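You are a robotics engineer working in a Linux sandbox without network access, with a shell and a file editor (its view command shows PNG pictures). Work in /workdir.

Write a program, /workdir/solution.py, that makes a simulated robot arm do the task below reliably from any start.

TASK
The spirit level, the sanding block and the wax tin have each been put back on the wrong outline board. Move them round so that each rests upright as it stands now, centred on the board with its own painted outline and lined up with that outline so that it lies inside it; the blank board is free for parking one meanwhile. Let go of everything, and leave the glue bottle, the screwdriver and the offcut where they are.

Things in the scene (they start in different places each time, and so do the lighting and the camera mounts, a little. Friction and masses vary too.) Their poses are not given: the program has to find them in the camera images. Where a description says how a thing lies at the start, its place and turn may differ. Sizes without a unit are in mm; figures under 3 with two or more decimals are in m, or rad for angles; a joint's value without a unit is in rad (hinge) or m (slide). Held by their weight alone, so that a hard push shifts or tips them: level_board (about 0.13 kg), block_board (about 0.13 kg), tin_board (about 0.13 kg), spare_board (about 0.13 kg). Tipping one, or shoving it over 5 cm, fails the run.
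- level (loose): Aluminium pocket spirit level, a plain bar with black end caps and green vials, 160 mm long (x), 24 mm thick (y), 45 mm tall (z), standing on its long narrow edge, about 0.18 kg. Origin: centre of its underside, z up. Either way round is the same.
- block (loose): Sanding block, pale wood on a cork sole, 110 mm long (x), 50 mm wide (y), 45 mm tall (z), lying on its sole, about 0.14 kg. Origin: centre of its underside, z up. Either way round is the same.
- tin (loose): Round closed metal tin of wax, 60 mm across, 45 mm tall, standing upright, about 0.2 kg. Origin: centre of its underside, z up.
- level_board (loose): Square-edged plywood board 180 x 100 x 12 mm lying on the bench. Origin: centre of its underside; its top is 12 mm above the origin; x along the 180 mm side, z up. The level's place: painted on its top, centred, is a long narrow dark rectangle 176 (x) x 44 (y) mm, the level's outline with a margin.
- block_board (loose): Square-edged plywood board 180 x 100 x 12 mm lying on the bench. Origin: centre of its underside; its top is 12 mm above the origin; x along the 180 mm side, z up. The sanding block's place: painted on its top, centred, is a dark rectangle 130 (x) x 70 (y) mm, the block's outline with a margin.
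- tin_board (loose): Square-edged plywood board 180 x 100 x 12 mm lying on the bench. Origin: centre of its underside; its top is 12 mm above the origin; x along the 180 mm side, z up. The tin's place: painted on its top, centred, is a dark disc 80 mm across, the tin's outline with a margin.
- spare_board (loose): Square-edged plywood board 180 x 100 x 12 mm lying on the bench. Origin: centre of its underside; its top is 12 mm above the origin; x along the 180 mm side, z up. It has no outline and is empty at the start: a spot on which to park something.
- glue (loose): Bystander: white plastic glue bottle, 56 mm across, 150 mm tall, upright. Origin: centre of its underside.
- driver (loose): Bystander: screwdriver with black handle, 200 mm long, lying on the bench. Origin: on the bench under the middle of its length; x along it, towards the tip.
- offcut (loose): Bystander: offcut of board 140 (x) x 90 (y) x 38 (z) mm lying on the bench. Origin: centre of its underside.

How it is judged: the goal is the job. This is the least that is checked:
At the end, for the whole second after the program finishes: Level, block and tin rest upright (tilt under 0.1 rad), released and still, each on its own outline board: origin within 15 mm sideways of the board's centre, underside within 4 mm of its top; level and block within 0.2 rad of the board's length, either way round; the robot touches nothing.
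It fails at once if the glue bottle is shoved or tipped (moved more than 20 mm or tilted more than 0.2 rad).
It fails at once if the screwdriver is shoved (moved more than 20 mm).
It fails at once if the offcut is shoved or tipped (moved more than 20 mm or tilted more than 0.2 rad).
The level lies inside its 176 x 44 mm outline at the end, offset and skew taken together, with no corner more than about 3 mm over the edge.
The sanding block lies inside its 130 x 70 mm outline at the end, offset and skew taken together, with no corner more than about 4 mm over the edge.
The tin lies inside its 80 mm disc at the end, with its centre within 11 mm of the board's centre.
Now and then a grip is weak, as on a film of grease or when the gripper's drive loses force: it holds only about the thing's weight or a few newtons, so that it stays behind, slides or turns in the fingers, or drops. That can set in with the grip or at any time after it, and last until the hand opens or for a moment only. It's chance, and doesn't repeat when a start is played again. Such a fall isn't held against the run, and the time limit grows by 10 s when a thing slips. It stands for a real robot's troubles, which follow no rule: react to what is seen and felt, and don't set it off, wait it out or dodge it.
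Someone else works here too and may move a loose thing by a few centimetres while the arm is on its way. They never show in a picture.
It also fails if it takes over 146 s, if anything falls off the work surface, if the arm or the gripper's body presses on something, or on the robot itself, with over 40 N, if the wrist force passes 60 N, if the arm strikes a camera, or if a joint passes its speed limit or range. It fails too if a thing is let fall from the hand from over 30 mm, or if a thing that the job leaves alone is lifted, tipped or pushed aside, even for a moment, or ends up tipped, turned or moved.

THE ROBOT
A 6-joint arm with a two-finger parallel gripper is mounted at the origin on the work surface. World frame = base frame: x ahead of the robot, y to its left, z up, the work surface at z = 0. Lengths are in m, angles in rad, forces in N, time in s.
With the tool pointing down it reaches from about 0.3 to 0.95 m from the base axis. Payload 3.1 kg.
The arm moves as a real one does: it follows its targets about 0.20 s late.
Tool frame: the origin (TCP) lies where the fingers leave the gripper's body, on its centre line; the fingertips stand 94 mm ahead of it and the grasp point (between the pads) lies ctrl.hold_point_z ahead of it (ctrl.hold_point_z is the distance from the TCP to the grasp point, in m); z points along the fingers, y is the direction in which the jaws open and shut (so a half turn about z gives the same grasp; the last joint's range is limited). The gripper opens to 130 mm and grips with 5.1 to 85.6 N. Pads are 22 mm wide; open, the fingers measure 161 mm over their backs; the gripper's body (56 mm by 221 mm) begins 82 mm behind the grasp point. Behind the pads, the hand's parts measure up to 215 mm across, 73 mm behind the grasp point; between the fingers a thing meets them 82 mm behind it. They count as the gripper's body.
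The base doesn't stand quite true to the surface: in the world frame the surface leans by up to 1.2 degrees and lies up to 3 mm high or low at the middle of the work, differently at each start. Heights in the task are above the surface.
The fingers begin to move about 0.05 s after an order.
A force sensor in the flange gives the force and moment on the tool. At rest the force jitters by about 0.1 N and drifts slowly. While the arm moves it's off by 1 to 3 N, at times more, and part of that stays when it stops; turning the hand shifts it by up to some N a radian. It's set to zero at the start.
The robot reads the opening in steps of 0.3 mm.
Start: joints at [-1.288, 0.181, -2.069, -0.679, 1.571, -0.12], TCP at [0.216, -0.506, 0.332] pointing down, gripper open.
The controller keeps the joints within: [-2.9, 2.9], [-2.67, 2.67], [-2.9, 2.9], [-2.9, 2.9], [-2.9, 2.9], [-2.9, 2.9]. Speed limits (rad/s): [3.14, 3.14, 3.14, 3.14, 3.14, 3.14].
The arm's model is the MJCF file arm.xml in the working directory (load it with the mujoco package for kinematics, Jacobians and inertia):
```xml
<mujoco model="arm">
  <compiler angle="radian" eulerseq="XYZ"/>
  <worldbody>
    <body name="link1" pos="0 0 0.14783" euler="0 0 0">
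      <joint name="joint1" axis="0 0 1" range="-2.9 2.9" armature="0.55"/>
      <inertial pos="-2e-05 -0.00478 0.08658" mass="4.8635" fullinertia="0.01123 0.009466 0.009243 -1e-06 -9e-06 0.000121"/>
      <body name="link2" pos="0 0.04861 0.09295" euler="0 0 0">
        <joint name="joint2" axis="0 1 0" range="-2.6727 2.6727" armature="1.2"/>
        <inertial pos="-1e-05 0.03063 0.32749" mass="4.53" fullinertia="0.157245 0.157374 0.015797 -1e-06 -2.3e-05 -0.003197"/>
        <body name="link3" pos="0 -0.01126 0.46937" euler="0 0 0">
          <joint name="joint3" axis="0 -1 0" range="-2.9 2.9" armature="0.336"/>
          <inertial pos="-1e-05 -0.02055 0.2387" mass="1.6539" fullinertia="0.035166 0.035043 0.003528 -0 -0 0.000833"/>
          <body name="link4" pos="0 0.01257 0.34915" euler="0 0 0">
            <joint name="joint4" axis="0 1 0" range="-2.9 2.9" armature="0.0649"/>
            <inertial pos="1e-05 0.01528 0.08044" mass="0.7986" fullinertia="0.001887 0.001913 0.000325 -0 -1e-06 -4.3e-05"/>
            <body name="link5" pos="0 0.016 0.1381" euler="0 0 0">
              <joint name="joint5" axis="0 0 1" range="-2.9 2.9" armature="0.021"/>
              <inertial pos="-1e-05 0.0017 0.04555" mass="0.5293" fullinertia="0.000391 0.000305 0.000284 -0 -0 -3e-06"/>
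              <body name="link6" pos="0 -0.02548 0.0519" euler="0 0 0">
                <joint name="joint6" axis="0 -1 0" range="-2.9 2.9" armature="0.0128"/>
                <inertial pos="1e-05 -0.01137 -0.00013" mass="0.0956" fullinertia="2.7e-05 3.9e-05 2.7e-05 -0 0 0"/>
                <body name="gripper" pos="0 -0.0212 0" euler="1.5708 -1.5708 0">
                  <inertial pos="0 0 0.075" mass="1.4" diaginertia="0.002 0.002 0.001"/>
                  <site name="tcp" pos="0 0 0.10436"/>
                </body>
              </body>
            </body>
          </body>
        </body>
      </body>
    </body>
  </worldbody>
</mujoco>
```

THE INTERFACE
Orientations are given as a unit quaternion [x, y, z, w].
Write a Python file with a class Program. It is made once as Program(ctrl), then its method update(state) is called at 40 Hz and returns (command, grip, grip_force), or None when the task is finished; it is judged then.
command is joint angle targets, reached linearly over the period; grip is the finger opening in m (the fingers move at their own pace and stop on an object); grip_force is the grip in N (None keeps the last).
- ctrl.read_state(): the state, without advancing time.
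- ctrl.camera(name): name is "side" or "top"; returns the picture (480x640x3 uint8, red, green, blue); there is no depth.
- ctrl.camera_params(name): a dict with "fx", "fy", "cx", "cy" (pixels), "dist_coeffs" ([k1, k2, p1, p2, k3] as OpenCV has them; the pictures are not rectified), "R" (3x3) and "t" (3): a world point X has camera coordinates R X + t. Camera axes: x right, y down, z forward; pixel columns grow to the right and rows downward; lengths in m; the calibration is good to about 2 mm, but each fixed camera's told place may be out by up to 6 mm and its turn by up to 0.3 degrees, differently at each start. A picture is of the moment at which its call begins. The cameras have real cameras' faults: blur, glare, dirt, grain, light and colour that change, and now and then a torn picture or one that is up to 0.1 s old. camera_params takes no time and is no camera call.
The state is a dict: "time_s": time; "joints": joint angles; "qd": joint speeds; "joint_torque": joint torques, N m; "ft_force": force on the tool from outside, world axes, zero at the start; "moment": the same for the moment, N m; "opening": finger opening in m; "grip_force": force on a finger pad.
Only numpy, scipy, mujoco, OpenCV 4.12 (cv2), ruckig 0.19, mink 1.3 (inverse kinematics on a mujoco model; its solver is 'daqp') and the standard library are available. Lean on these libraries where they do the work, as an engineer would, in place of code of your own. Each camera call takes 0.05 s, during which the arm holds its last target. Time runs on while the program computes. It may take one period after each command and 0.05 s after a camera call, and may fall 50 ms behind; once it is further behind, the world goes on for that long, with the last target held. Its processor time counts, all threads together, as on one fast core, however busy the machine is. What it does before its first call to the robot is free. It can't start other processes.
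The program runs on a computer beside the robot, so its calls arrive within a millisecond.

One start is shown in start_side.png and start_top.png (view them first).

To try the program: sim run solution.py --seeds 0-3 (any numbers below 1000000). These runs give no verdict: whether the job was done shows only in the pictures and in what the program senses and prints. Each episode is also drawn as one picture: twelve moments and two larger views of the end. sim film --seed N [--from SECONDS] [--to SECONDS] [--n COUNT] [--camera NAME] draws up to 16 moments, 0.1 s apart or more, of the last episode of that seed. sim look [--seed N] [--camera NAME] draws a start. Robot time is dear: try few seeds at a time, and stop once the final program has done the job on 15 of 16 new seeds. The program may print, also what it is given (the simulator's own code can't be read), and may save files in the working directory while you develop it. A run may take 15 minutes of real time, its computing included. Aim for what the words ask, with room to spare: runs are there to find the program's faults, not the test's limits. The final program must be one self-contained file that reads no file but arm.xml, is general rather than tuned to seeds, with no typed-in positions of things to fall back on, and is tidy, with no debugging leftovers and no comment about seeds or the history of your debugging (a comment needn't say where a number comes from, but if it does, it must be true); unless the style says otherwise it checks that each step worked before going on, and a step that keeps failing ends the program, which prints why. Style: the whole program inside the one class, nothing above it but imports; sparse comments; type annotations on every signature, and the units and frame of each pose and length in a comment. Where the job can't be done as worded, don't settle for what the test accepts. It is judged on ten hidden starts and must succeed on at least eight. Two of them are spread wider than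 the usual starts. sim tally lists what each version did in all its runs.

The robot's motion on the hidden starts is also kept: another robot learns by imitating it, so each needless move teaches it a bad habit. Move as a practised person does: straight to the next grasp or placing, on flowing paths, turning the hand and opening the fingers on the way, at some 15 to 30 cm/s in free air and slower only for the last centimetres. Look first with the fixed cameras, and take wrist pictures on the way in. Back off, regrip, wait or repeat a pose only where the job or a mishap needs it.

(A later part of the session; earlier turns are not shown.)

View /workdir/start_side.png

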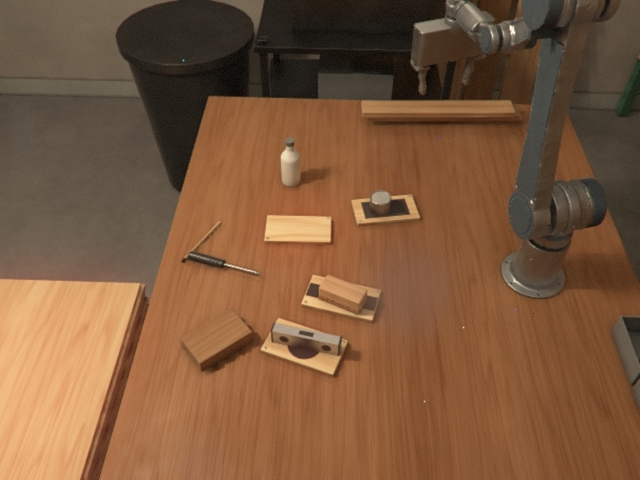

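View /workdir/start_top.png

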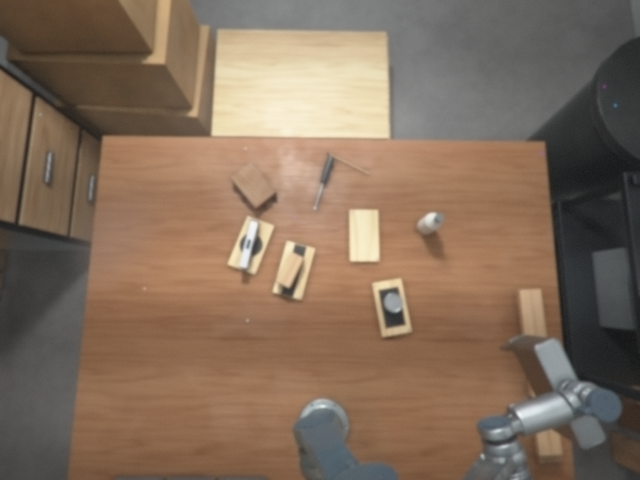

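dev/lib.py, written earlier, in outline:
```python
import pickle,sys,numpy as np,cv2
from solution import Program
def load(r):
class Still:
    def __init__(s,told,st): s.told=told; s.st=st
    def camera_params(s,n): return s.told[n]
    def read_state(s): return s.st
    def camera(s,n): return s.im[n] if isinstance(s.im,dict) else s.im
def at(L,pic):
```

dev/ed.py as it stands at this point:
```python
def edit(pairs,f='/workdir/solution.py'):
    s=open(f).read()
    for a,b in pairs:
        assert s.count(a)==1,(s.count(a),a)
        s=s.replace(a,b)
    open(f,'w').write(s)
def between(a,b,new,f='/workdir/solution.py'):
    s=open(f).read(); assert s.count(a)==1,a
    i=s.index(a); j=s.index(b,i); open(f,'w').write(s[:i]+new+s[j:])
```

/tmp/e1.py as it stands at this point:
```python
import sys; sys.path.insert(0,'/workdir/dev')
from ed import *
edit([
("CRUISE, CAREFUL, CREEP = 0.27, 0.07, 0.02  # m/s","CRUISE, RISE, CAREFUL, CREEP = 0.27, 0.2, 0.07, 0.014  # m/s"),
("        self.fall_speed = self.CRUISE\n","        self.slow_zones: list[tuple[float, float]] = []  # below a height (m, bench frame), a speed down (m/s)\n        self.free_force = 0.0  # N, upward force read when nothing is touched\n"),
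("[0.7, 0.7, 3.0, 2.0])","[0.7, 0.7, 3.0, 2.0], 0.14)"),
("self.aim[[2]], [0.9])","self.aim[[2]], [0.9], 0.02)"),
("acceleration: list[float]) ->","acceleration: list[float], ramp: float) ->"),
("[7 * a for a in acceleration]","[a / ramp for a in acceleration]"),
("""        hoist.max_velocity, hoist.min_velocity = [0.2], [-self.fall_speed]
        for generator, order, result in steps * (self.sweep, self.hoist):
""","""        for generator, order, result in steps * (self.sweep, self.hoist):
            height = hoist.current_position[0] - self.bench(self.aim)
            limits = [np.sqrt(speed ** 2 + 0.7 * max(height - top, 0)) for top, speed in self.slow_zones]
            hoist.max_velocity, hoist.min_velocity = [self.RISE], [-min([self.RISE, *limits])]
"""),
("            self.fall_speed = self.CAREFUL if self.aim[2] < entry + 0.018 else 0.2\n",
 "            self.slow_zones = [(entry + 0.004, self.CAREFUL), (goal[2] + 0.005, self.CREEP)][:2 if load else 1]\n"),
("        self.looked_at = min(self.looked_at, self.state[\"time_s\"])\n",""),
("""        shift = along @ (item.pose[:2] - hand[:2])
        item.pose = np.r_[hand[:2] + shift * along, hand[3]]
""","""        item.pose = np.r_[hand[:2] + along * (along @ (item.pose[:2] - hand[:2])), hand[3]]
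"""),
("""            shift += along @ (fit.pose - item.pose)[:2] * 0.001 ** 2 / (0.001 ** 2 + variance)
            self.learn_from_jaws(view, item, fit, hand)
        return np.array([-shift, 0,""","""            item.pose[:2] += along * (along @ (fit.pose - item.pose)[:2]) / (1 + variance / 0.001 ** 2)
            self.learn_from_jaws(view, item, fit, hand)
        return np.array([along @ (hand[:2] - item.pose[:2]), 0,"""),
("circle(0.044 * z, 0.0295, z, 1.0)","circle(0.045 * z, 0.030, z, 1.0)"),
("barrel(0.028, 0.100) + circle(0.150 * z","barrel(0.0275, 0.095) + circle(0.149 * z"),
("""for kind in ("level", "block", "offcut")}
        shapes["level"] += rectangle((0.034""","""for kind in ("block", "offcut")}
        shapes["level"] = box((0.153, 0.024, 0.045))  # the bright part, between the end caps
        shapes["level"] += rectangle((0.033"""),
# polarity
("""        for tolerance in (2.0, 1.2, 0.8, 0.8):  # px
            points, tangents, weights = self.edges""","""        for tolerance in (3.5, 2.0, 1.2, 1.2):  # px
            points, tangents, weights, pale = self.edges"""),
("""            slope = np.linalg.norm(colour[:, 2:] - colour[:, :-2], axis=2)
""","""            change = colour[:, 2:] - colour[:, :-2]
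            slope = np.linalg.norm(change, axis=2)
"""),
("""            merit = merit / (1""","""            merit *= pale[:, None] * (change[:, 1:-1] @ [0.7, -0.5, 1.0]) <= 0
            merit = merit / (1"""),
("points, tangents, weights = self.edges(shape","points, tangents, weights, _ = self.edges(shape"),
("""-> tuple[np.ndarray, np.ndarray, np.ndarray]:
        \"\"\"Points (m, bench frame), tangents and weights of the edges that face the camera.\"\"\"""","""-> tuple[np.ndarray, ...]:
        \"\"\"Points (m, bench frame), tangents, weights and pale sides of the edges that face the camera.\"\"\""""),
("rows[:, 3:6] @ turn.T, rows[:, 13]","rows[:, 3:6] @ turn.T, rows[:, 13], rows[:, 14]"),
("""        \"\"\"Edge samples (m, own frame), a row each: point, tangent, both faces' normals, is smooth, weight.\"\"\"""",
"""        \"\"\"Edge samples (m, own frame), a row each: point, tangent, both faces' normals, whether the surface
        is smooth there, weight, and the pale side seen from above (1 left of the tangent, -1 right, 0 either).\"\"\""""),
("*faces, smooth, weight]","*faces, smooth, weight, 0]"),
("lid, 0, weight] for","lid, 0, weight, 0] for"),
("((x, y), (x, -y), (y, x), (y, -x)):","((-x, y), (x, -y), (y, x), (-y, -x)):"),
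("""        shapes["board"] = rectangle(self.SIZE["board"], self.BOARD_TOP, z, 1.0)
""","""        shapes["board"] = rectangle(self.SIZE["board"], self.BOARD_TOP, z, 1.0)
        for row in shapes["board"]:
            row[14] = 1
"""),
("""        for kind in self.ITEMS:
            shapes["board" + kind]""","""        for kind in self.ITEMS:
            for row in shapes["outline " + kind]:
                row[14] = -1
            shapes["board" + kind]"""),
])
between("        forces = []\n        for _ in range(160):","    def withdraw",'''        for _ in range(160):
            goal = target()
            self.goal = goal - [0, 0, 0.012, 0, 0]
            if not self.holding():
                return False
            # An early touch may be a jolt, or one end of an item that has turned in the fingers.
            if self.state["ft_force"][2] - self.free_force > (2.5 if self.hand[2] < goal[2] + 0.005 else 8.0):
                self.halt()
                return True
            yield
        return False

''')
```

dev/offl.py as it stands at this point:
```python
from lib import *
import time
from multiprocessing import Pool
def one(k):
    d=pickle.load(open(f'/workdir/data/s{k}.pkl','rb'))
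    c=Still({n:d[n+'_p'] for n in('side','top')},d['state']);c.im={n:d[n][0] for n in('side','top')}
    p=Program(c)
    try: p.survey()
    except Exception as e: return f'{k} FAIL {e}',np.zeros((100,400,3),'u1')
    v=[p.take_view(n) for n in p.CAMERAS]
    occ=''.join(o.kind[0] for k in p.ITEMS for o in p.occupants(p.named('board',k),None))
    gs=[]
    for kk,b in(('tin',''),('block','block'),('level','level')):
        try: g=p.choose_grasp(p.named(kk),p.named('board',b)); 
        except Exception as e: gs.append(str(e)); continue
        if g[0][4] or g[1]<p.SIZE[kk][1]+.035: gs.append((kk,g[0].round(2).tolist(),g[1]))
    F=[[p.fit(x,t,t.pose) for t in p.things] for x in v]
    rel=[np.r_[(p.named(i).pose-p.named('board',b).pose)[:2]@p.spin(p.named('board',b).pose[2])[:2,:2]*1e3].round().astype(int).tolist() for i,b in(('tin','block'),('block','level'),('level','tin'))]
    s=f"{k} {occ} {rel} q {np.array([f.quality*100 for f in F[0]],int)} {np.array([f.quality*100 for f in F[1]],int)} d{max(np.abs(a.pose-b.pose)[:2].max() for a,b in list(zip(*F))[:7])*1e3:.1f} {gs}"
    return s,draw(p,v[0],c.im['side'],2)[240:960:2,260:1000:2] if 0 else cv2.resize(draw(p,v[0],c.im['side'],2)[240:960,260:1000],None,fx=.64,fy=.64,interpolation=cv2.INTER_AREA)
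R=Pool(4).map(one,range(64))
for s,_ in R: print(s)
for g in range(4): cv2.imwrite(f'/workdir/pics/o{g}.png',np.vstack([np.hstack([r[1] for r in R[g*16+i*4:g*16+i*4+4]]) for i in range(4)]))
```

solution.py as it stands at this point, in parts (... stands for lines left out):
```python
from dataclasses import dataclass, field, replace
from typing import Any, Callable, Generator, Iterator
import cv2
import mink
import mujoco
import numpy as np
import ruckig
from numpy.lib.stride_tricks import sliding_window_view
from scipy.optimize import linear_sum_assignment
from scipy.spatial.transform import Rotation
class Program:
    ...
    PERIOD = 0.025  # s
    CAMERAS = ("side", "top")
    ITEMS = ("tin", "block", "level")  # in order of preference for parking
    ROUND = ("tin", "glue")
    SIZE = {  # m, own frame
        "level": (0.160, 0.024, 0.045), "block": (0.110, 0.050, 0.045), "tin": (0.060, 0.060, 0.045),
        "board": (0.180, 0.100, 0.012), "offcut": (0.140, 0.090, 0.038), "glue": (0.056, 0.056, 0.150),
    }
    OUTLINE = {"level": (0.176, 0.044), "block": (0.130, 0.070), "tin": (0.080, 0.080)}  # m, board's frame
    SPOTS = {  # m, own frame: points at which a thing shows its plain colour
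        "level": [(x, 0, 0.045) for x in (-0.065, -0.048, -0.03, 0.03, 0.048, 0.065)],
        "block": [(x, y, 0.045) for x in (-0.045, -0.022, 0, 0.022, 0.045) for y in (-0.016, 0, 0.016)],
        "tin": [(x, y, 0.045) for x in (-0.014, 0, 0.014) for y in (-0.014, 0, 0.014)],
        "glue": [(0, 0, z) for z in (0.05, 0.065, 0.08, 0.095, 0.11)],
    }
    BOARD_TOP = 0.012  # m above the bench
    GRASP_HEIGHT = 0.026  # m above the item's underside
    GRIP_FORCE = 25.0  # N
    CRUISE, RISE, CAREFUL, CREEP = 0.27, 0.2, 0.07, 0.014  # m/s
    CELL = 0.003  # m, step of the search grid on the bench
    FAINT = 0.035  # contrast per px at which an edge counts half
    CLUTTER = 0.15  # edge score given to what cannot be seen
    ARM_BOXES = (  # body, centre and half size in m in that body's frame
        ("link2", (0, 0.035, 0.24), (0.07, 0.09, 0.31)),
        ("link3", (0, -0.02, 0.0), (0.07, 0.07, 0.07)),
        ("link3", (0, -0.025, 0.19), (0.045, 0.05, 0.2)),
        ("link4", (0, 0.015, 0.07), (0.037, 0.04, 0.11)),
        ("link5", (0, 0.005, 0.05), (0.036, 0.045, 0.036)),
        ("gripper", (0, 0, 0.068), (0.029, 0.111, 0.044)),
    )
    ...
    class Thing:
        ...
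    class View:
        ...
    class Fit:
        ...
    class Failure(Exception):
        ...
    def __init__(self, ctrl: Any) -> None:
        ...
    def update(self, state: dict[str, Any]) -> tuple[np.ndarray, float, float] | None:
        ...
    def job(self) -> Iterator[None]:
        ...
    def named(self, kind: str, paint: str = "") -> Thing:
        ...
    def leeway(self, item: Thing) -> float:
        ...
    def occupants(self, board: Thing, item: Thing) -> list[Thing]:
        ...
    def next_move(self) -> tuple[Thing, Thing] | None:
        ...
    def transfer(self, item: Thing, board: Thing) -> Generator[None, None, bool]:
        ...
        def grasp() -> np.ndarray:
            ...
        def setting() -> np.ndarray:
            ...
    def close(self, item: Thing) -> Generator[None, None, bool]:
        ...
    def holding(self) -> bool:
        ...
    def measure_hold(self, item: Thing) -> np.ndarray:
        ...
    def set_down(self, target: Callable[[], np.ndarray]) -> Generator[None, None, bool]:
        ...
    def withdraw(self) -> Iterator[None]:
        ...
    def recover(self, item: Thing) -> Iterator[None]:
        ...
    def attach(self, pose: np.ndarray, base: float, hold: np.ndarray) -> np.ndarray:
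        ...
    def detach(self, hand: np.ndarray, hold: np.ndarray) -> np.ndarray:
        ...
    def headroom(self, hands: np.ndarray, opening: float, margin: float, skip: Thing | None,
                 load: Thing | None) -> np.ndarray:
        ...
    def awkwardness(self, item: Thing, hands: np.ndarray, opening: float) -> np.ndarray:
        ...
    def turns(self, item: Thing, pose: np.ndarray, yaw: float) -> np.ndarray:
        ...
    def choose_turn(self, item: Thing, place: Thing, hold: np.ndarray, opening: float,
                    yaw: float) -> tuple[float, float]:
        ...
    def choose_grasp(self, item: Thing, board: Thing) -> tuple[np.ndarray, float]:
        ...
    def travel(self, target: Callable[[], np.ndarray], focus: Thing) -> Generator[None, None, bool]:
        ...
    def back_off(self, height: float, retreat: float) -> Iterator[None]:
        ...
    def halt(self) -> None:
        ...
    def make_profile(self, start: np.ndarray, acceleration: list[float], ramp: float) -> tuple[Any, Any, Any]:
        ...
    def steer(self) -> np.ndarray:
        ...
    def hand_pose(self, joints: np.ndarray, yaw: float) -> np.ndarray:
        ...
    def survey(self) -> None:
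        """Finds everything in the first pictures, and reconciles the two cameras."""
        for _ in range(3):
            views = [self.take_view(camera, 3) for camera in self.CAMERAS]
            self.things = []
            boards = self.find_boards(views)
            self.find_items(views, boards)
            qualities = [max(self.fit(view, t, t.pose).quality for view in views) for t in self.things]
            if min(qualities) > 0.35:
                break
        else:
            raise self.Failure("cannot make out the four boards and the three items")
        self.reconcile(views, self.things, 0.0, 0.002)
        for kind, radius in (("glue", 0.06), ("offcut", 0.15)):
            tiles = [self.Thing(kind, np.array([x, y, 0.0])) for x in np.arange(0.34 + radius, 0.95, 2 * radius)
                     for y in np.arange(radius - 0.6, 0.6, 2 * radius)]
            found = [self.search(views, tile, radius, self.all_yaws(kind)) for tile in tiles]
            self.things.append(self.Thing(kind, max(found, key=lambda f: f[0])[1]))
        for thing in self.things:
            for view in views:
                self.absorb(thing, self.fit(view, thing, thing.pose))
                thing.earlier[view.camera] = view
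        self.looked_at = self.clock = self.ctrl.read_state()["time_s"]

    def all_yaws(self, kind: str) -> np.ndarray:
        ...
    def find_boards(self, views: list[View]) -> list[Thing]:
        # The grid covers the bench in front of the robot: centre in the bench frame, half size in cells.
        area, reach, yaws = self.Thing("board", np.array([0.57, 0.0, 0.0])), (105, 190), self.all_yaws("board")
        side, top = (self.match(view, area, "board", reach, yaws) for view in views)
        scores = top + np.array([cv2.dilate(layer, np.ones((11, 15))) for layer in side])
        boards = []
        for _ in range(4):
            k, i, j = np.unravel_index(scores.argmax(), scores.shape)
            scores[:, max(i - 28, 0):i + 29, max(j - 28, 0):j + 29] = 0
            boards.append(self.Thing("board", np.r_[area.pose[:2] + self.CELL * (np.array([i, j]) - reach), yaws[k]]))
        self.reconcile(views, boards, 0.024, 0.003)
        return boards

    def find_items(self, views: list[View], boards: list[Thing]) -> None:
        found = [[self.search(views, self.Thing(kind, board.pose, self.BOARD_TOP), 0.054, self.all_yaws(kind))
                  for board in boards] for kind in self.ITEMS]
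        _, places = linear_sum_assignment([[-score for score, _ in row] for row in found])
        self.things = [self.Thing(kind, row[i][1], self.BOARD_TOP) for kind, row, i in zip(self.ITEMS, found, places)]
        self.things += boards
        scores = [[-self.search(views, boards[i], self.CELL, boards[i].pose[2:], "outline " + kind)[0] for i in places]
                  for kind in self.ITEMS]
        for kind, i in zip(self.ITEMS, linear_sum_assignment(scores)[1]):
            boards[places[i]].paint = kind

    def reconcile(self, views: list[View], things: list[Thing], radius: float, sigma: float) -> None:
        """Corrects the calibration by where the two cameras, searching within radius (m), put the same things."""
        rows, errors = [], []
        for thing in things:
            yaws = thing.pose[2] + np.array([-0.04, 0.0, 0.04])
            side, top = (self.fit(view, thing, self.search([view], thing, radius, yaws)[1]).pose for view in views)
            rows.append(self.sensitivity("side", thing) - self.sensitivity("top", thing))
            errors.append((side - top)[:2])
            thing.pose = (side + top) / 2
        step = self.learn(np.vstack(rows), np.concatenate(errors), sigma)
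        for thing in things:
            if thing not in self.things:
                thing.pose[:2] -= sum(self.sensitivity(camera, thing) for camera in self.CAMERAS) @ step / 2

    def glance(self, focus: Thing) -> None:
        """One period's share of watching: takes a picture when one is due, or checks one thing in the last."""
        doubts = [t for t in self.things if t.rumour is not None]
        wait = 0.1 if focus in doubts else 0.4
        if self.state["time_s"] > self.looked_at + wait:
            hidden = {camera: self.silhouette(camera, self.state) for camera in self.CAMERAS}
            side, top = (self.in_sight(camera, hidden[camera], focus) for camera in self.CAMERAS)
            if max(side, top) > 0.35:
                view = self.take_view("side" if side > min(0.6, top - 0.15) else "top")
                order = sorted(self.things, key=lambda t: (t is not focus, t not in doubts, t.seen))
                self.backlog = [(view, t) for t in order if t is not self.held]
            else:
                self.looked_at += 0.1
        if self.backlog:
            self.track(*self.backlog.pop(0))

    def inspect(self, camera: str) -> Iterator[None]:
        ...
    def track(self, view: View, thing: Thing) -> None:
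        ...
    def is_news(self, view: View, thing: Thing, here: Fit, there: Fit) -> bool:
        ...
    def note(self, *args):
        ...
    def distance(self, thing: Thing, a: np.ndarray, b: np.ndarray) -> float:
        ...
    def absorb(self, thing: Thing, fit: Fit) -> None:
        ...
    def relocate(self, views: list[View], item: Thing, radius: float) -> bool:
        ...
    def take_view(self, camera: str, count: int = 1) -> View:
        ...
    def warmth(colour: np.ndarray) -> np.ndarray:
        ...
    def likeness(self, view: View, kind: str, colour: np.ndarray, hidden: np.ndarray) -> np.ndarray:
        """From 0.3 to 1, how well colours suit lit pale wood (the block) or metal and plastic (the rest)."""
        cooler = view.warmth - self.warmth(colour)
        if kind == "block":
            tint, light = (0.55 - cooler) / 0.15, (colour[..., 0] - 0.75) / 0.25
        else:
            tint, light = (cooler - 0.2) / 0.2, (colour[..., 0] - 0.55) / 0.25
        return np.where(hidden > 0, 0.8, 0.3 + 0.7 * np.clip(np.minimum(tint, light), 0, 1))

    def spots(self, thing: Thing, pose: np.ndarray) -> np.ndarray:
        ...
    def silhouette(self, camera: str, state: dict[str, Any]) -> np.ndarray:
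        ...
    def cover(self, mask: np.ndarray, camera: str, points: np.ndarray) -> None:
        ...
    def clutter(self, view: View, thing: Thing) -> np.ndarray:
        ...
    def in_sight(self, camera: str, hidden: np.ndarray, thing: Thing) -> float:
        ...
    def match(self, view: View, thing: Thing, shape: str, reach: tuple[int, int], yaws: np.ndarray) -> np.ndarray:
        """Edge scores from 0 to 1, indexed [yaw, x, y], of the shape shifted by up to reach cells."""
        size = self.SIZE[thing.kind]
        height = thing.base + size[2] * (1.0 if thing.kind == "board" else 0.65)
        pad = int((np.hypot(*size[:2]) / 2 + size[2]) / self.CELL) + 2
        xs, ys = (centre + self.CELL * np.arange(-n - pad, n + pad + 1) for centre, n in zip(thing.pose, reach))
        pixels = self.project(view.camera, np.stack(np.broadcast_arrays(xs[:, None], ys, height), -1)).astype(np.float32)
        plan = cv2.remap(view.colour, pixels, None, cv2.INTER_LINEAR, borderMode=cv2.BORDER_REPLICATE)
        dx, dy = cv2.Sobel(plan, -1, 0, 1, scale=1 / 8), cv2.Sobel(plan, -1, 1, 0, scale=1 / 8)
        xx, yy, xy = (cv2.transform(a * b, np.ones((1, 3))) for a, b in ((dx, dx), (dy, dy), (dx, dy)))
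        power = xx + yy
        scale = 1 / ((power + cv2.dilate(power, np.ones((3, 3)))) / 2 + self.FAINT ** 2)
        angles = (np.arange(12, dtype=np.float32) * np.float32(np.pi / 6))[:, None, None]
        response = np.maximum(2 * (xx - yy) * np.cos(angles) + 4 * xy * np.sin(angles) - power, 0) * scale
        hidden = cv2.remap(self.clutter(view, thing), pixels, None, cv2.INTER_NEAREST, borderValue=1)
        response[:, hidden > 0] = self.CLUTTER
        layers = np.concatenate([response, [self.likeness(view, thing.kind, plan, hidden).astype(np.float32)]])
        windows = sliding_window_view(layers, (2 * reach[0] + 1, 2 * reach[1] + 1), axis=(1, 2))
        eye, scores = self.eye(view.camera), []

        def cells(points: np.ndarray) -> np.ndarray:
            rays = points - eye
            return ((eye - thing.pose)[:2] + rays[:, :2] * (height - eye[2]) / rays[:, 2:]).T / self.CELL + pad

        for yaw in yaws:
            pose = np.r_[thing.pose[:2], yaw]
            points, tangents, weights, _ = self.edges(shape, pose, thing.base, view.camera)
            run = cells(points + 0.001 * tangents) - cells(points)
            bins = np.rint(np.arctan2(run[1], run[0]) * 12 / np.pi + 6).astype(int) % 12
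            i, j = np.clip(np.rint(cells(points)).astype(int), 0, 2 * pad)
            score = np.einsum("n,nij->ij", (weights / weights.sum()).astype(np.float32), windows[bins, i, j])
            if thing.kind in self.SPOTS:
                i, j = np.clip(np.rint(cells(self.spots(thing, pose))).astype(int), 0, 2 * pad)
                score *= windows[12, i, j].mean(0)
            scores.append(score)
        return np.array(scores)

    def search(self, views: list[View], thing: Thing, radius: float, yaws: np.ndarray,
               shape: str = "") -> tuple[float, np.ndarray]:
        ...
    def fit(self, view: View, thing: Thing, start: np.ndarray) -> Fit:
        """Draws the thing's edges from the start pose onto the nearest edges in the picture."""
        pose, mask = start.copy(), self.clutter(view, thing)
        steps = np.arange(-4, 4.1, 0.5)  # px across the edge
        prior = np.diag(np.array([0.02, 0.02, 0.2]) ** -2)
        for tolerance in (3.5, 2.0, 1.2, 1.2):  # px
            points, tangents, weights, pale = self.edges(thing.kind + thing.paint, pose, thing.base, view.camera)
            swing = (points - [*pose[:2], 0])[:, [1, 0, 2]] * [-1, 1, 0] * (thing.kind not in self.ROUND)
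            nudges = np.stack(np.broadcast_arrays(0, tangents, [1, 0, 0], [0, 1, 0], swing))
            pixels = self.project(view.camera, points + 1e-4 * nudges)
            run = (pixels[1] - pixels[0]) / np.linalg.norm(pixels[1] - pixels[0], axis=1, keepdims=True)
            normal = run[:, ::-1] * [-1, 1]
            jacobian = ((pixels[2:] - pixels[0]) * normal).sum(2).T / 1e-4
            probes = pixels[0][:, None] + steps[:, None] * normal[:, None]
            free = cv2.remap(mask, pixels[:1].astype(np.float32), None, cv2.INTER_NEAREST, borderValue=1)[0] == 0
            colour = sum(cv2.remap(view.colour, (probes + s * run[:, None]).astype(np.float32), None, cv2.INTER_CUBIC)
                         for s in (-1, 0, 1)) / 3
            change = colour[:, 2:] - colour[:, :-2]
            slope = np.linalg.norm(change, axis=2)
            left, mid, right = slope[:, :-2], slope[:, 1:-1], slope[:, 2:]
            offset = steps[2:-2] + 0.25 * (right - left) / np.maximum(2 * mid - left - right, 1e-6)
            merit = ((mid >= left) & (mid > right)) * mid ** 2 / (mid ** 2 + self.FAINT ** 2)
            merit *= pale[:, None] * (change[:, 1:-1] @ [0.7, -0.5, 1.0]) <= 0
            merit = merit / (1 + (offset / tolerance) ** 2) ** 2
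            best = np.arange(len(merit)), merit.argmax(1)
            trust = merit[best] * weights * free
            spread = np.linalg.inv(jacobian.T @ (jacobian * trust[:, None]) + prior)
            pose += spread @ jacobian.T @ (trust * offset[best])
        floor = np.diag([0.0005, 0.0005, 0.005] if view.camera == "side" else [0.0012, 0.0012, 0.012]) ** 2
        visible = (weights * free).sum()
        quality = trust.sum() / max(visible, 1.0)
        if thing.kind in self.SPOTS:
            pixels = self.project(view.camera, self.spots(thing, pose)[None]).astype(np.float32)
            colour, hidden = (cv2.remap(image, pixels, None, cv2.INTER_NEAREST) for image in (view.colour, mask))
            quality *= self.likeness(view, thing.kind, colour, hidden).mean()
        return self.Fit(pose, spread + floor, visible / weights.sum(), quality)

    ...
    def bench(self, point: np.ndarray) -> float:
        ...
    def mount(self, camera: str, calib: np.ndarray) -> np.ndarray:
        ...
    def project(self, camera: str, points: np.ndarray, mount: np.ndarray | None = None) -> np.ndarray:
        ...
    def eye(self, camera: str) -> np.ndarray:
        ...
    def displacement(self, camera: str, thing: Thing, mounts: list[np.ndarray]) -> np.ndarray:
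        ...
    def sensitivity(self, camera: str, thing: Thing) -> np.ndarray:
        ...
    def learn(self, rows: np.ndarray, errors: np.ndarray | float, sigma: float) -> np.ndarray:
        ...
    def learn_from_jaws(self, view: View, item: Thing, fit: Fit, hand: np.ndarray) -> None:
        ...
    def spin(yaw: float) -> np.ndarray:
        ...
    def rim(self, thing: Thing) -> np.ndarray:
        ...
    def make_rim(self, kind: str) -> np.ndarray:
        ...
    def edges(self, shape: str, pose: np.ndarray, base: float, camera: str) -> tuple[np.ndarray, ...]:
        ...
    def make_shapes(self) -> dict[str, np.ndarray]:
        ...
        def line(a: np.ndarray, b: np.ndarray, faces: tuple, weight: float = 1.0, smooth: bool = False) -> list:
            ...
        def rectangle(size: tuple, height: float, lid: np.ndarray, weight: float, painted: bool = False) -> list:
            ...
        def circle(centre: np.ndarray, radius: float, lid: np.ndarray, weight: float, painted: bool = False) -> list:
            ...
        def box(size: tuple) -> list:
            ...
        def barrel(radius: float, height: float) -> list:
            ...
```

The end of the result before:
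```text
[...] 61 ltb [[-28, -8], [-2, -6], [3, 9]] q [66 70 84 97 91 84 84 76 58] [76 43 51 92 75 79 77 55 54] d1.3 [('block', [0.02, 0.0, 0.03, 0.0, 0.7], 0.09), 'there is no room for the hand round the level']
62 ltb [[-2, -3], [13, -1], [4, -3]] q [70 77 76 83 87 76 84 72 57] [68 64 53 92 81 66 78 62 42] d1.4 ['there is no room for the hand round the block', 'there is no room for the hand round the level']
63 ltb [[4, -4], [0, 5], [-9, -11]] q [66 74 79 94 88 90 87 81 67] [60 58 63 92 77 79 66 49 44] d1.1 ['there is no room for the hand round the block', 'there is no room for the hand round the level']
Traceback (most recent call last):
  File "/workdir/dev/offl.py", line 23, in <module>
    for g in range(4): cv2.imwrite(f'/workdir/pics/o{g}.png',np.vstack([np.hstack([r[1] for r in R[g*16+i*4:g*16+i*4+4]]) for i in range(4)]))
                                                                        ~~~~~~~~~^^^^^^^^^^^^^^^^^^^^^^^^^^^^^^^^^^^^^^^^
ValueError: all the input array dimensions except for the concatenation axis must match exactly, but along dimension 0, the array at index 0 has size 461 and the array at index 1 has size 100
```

```bash
cd /workdir; cat > dev/sv.py <<'E'
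from lib import *
T=[]
for k in sys.argv[1:]:
    d=pickle.load(open(f'/workdir/data/s{k}.pkl','rb'))
    c=Still({n:d[n+'_p'] for n in('side','top')},d['state']);c.im={n:d[n][0] for n in('side','top')}
    p=Program(c)
    try: p.survey()
    except Exception as e: print(k,e)
    v=[p.take_view(n) for n in p.CAMERAS]
    T.append(np.hstack([draw(p,v[0],c.im['side'],2)[260:900,300:940],draw(p,v[1],c.im['top'],3)[400:1040,480:1480]]))
cv2.imwrite('/workdir/pics/s.png',np.vstack(T))
E
python dev/sv.py 31 34 49; cp pics/s.png pics/s1.png; python dev/sv.py 20 25 40
```

View /workdir/pics/s1.png

View /workdir/pics/s.png

```text
49 cannot make out the four boards and the three items
```

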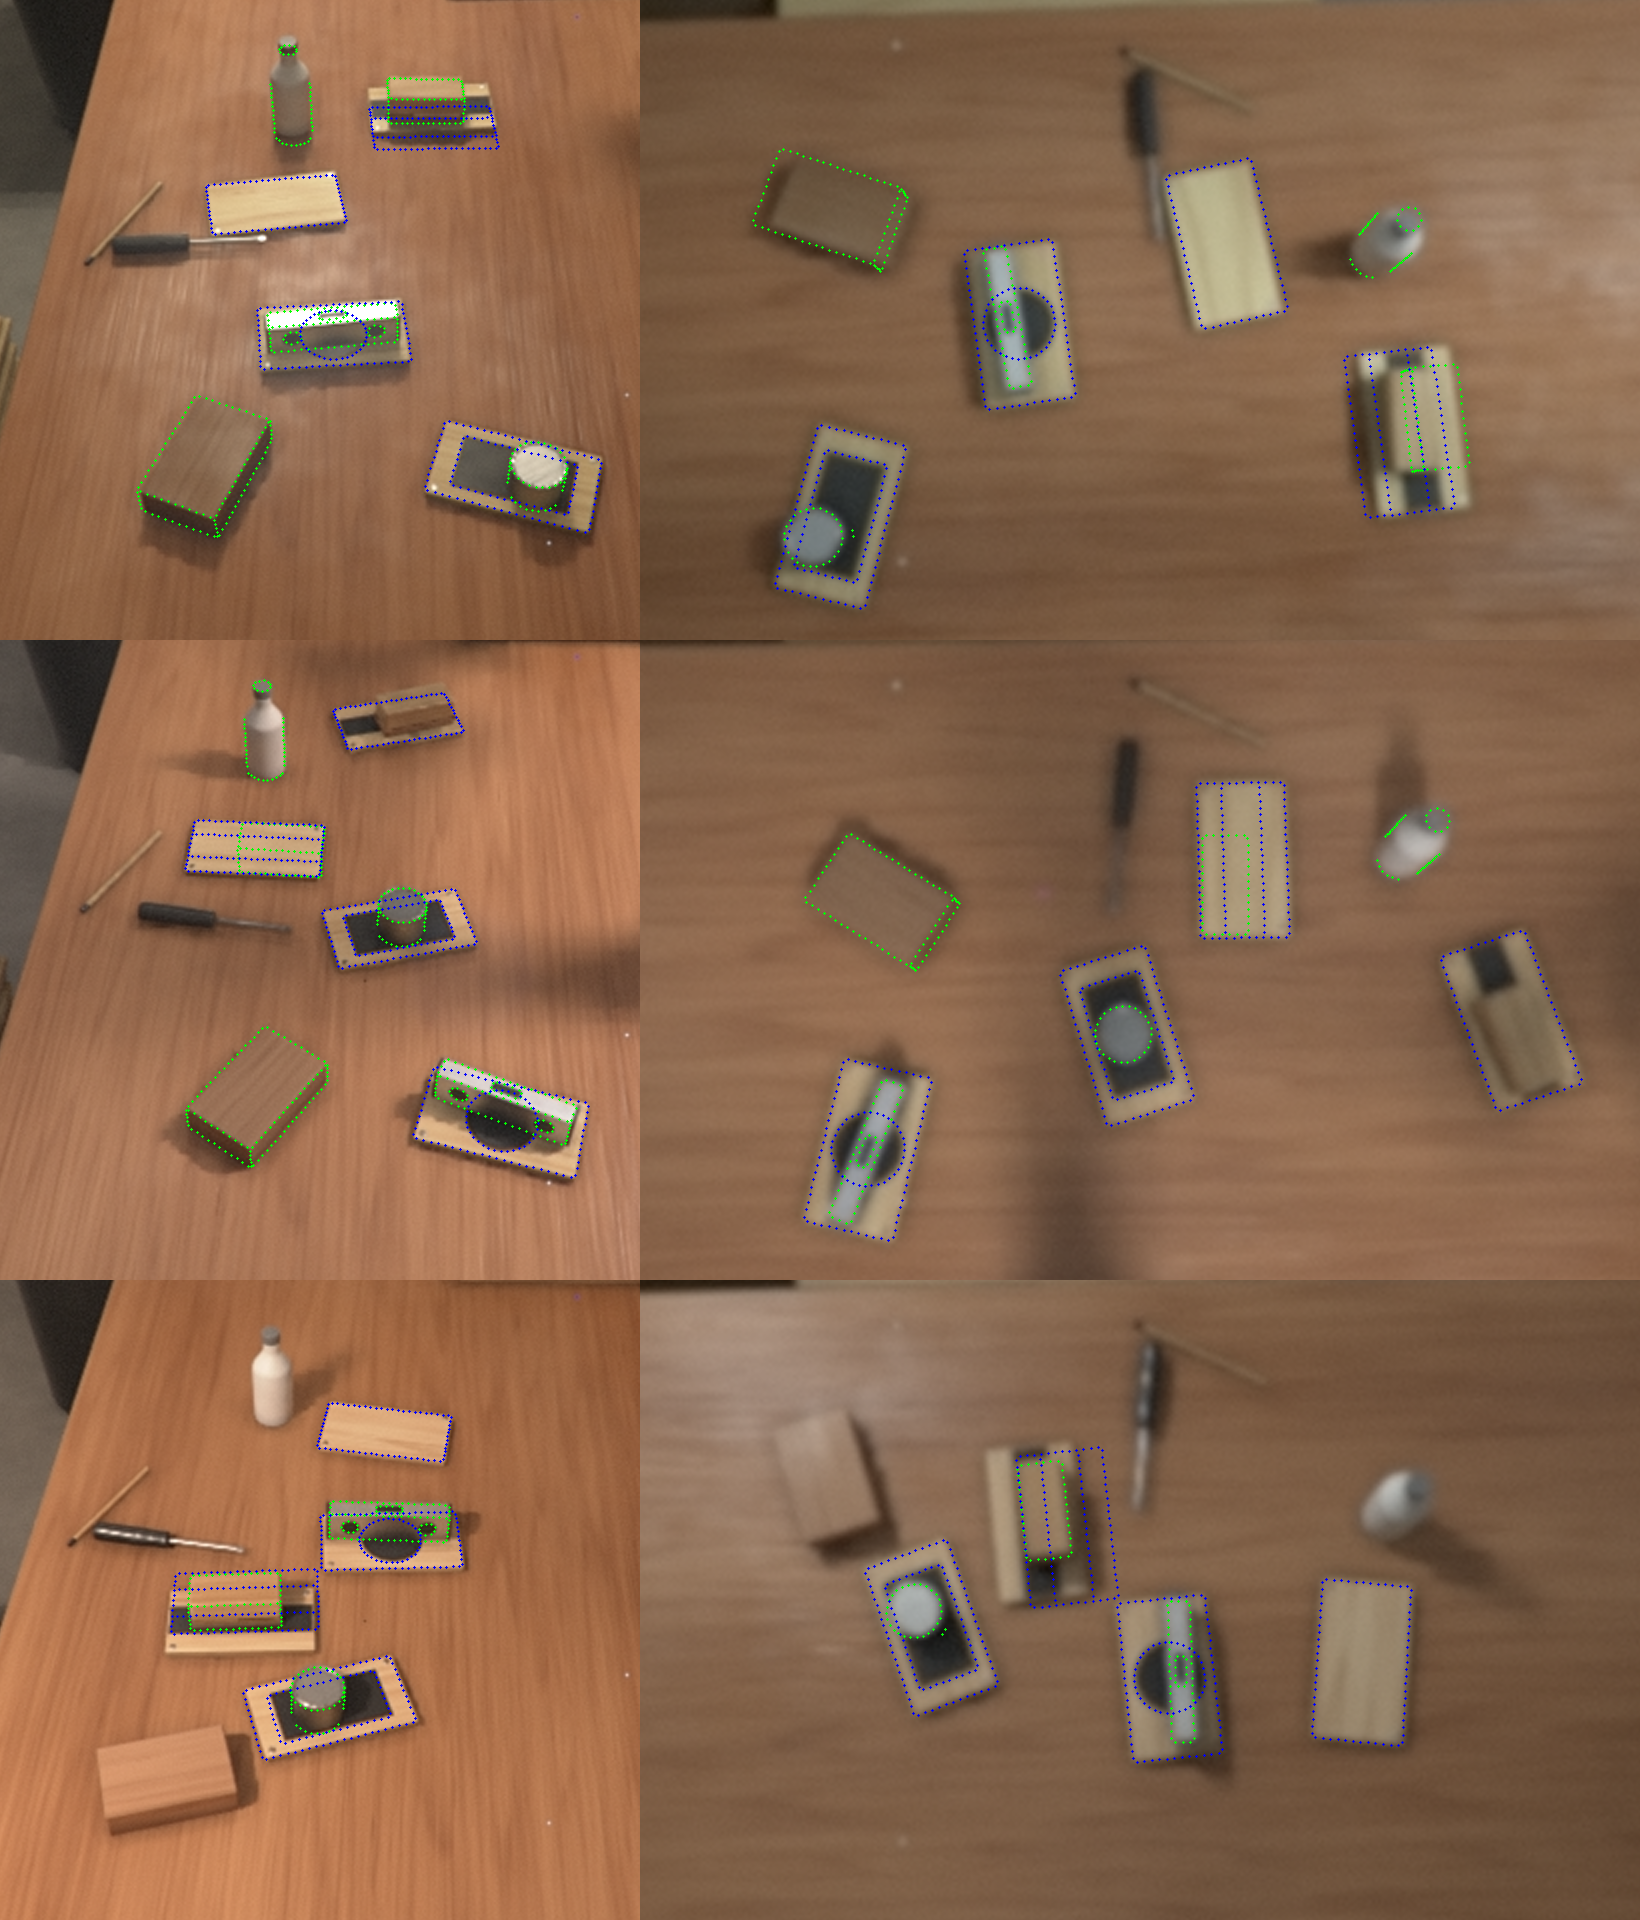

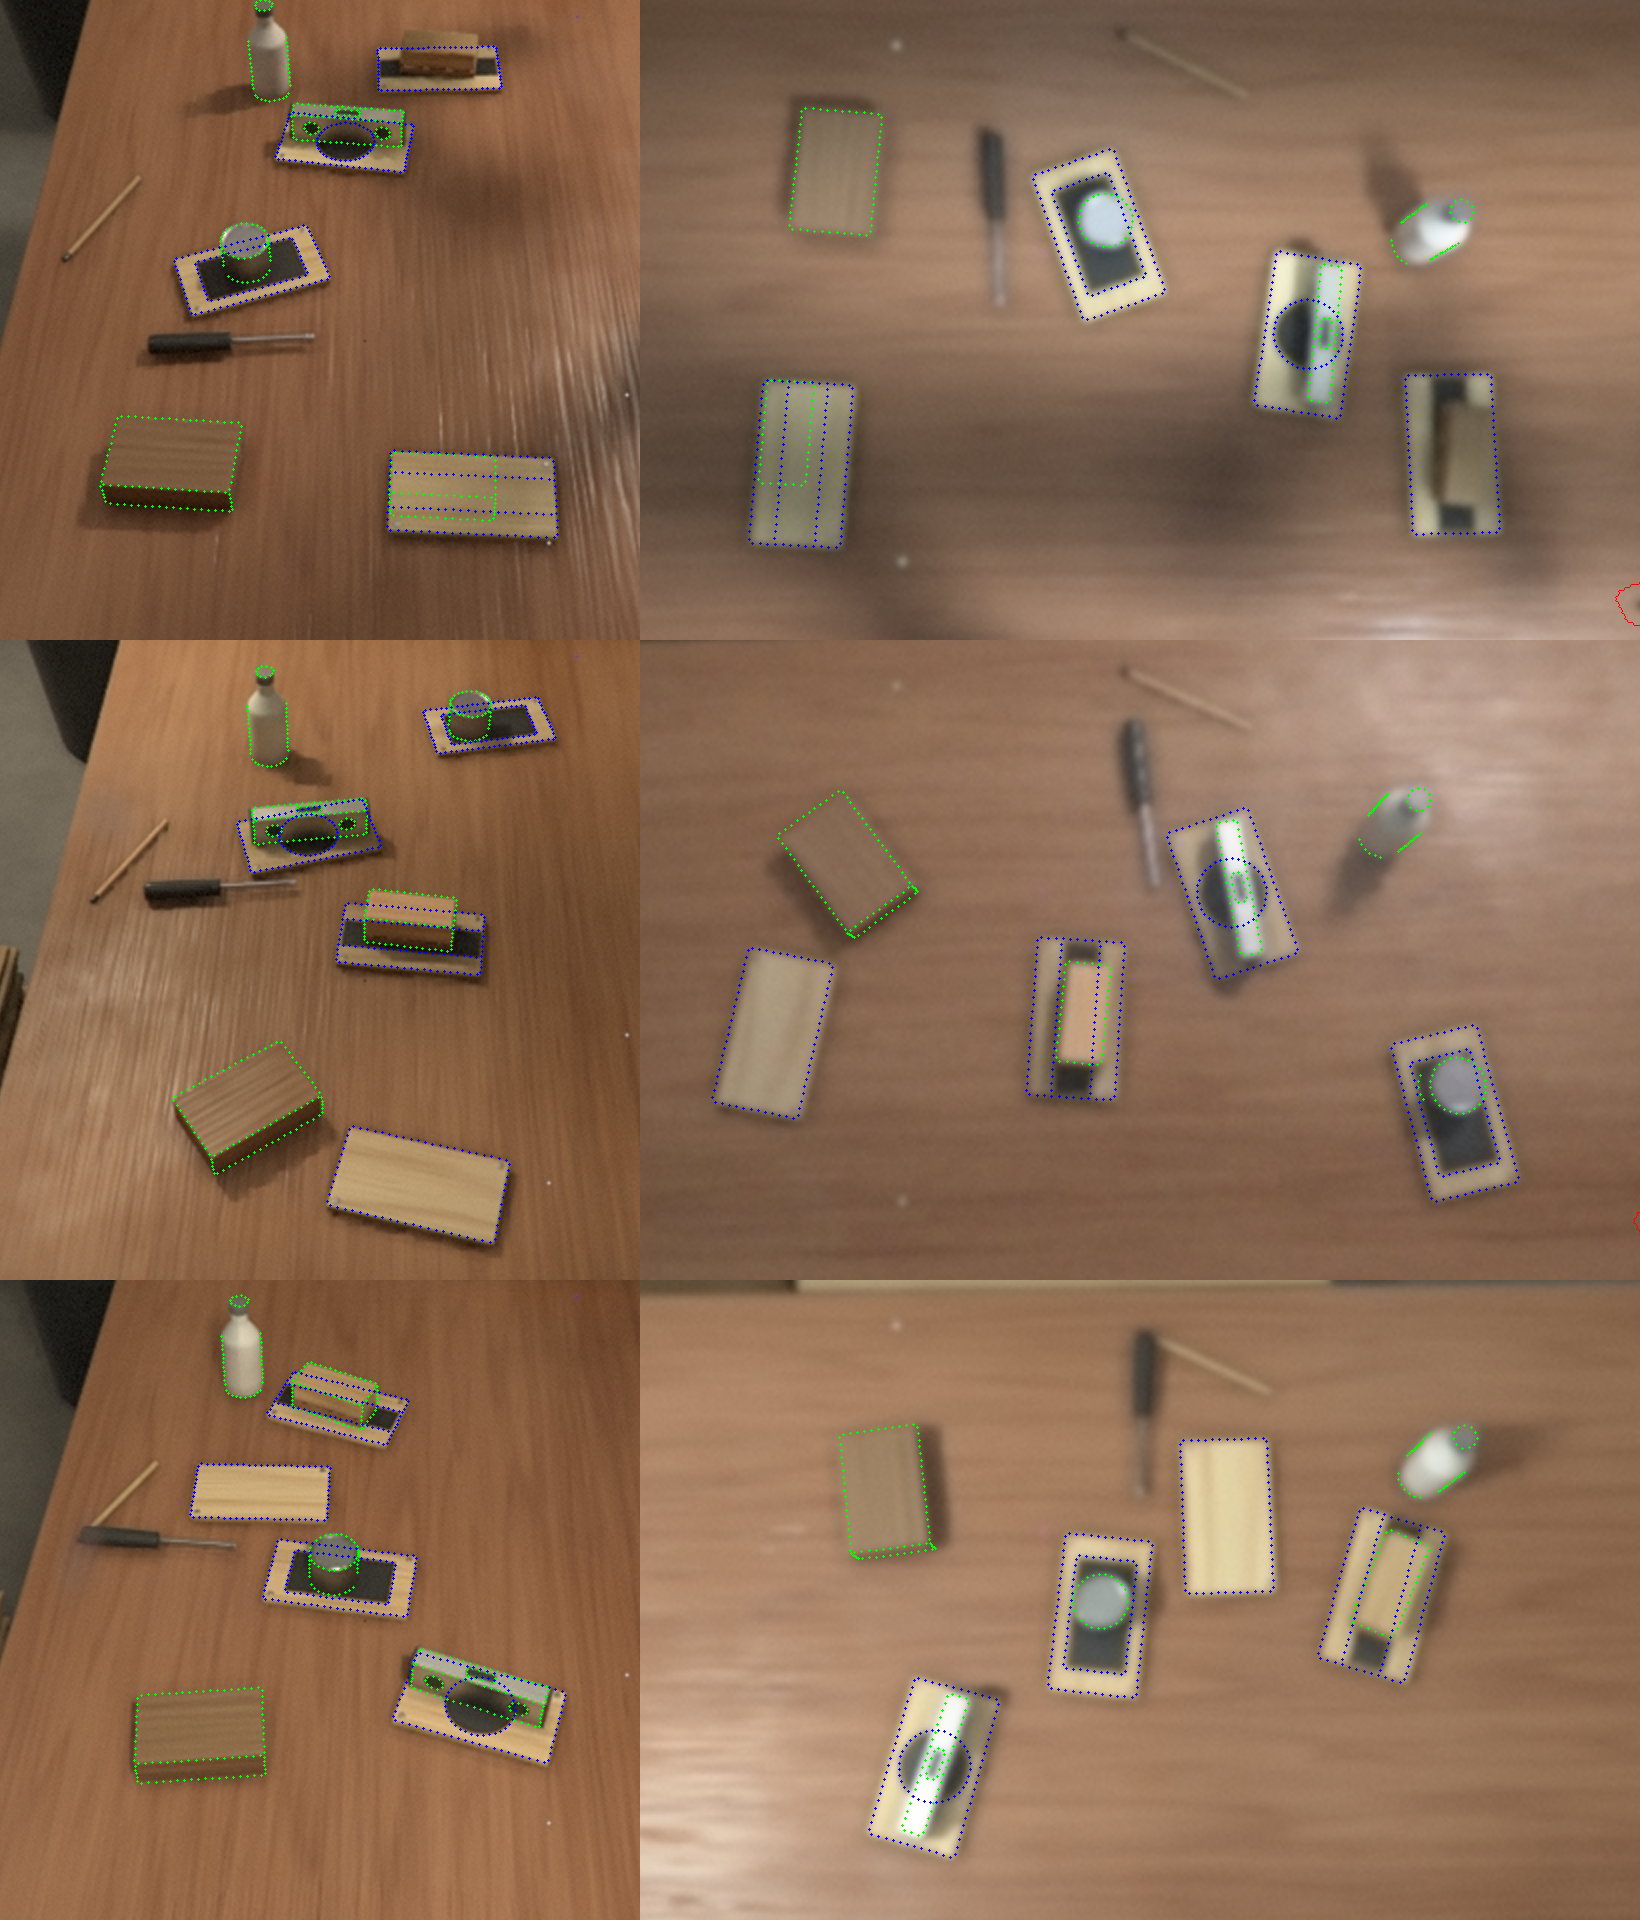

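```bash
cd /workdir; cat > /tmp/e3.py <<'E'
import sys; sys.path.insert(0,'/workdir/dev')
from ed import *
edit([
("""        hidden = cv2.remap(self.clutter(view, thing), pixels, None, cv2.INTER_NEAREST, borderValue=1)
        response[:, hidden > 0] = self.CLUTTER
        layers = np.concatenate([response, [self.likeness(view, thing.kind, plan, hidden).astype(np.float32)]])
""","""        if thing.kind == "board":
            paler = (dx @ self.PALE) * np.cos(angles / 2) + (dy @ self.PALE) * np.sin(angles / 2) > 0
            response = np.concatenate([response * paler, response * ~paler])
        hidden = cv2.remap(self.clutter(view, thing), pixels, None, cv2.INTER_NEAREST, borderValue=1)
        response[:, hidden > 0] = self.CLUTTER
        layers = np.concatenate([response, [self.likeness(view, thing.kind, plan, hidden).astype(np.float32)]])
"""),
("points, tangents, weights, _ = self.edges(shape","points, tangents, weights, pale = self.edges(shape"),
("np.pi + 6).astype(int) % 12","np.pi + np.where(pale < 0, -6, 6)).astype(int) % len(response)"),
("windows[12, i, j]","windows[-1, i, j]"),
("@ [0.7, -0.5, 1.0])","@ self.PALE)"),
("    CLUTTER = 0.15 ","    PALE = np.array([0.7, -0.5, 1.0], np.float32)  # change of colour from bench or paint to bare plywood\n    CLUTTER = 0.15 "),
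("(colour[..., 0] - 0.75) / 0.25","(colour[..., 0] - 0.55) / 0.45"),
("        self.reconcile(views, self.things, 0.0, 0.002)\n","        self.reconcile(views, self.things, 0.0, 0.0015)\n"),
("0.024, 0.003)","0.024, 0.004)"),
])
between("    def find_items","    def glance",'''    def find_items(self, views: list[View], boards: list[Thing]) -> None:
        """Tells the boards apart and finds which item stands where on the three that are not blank."""
        laden = sorted(boards, key=lambda board: sum(self.patchiness(view, board) for view in views))[1:]
        found = [[self.search(views, self.Thing(kind, board.pose, self.BOARD_TOP), 0.06, self.all_yaws(kind))
                  for board in laden] for kind in self.ITEMS]
        _, places = linear_sum_assignment([[-score for score, _ in row] for row in found])
        self.things = [self.Thing(kind, row[i][1], self.BOARD_TOP) for kind, row, i in zip(self.ITEMS, found, places)]
        self.things += boards
        found = [[self.search(views, board, 0.006, board.pose[2:], "outline " + kind)[0] for board in laden]
                 for kind in self.ITEMS]
        for kind, i in zip(self.ITEMS, linear_sum_assignment(found, maximize=True)[1]):
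            laden[i].paint = kind
            laden[i].pose = self.search(views, laden[i], 0.03, laden[i].pose[2] + np.arange(-3, 4) * 0.04)[1]

    def patchiness(self, view: View, board: Thing) -> float:
        points = np.mgrid[-0.08:0.081:0.008, -0.032:0.033:0.008, 0:1].reshape(3, -1).T @ self.spin(board.pose[2]).T
        pixels = self.project(view.camera, points + [*board.pose[:2], self.BOARD_TOP])[None].astype(np.float32)
        return float(cv2.remap(view.colour, pixels, None, cv2.INTER_LINEAR)[0].std(0).sum())

    def reconcile(self, views: list[View], things: list[Thing], radius: float, sigma: float) -> None:
        """Corrects the calibration by where the two cameras, searching within radius (m), put the same things."""
        rows, errors = [], []
        for thing in things:
            yaws = thing.pose[2] + np.array([-0.04, 0.0, 0.04])
            side, top = (self.fit(view, thing, self.search([view], thing, radius, yaws)[1]).pose for view in views)
            rows.append(self.sensitivity("side", thing) - self.sensitivity("top", thing))
            errors.append((side - top)[:2])
            thing.pose = (side + top) / 2
        agree = (np.abs(errors - np.median(errors, axis=0)) < 3.5 * sigma).ravel()
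        step = self.learn(np.vstack(rows)[agree], np.ravel(errors)[agree], sigma)
        for thing in things:
            if thing not in self.things:
                thing.pose[:2] -= sum(self.sensitivity(camera, thing) for camera in self.CAMERAS) @ step / 2

''')
E
python /tmp/e3.py
python - <<'E'
s=open('/workdir/dev/offl.py').read()
s=s.replace("try: g=p.choose_grasp(p.named(kk),p.named('board',b)); ","all_=p.things;p.things=[t for t in all_ if t.kind not in p.ITEMS or t.kind==kk]\n        try: g=p.choose_grasp(p.named(kk),p.named('board',b)); p.things=all_").replace("gs.append(str(e)); continue","gs.append(str(e)); p.things=all_; continue")
s=s.replace("np.zeros((100,400,3),'u1')","np.zeros((461,474,3),'u1')")
s=s.replace("    s=f\"{k}","""    M=[]
    for t in p.things[:8]:
        ya=t.pose[2]+(np.zeros(1) if t.kind in p.ROUND else np.arange(-5,6)*.09)
        a,b=[p.match(x,t,t.kind+t.paint,(20,20),ya) for x in v]
        m=[]
        for S in(a,b,(a+b)/2):
            c=len(ya)//2; near=(slice(max(c-1,0),c+2),slice(17,24),slice(17,24)); S=S.copy(); tr=S[near].max(); S[near]=0; m.append(tr/S.max())
        M.append(m)
    M=np.array(M)
    s=f\"{k}""").replace("q {np.array([f.quality*100 for f in F[0]],int)} {np.array([f.quality*100 for f in F[1]],int)}","q {min(f.quality for f in F[0][:7]):.2f} margins {M[:3].round(1).tolist()} b {M[3:7].min(0).round(1)} g {M[7,2]:.1f} {p.named('glue').pose[:2].round(2)} {p.named('offcut').pose[:2].round(2)}")
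open('/workdir/dev/offl.py','w').write(s.replace("M=np.array(M)","M=np.array(M,float)"))
E
OMP_NUM_THREADS=1 python dev/offl.py | tr -d ','
```

```text
multiprocessing.pool.RemoteTraceback: 
"""
Traceback (most recent call last):
  File "/workdir/dev/offl.py", line 30, in one
    return s,draw(p,v[0],c.im['side'],2)[240:960:2,260:1000:2] if 0 else cv2.resize(draw(p,v[0],c.im['side'],2)[240:960,260:1000],None,fx=.64,fy=.64,interpolation=cv2.INTER_AREA)
                                                                                                ^^^^
AttributeError: 'int' object has no attribute 'im'
"""

The above exception was the direct cause of the following exception:

Traceback (most recent call last):
  File "/workdir/dev/offl.py", line 31, in <module>
    R=Pool(4).map(one,range(64))
AttributeError: 'int' object has no attribute 'im'
```

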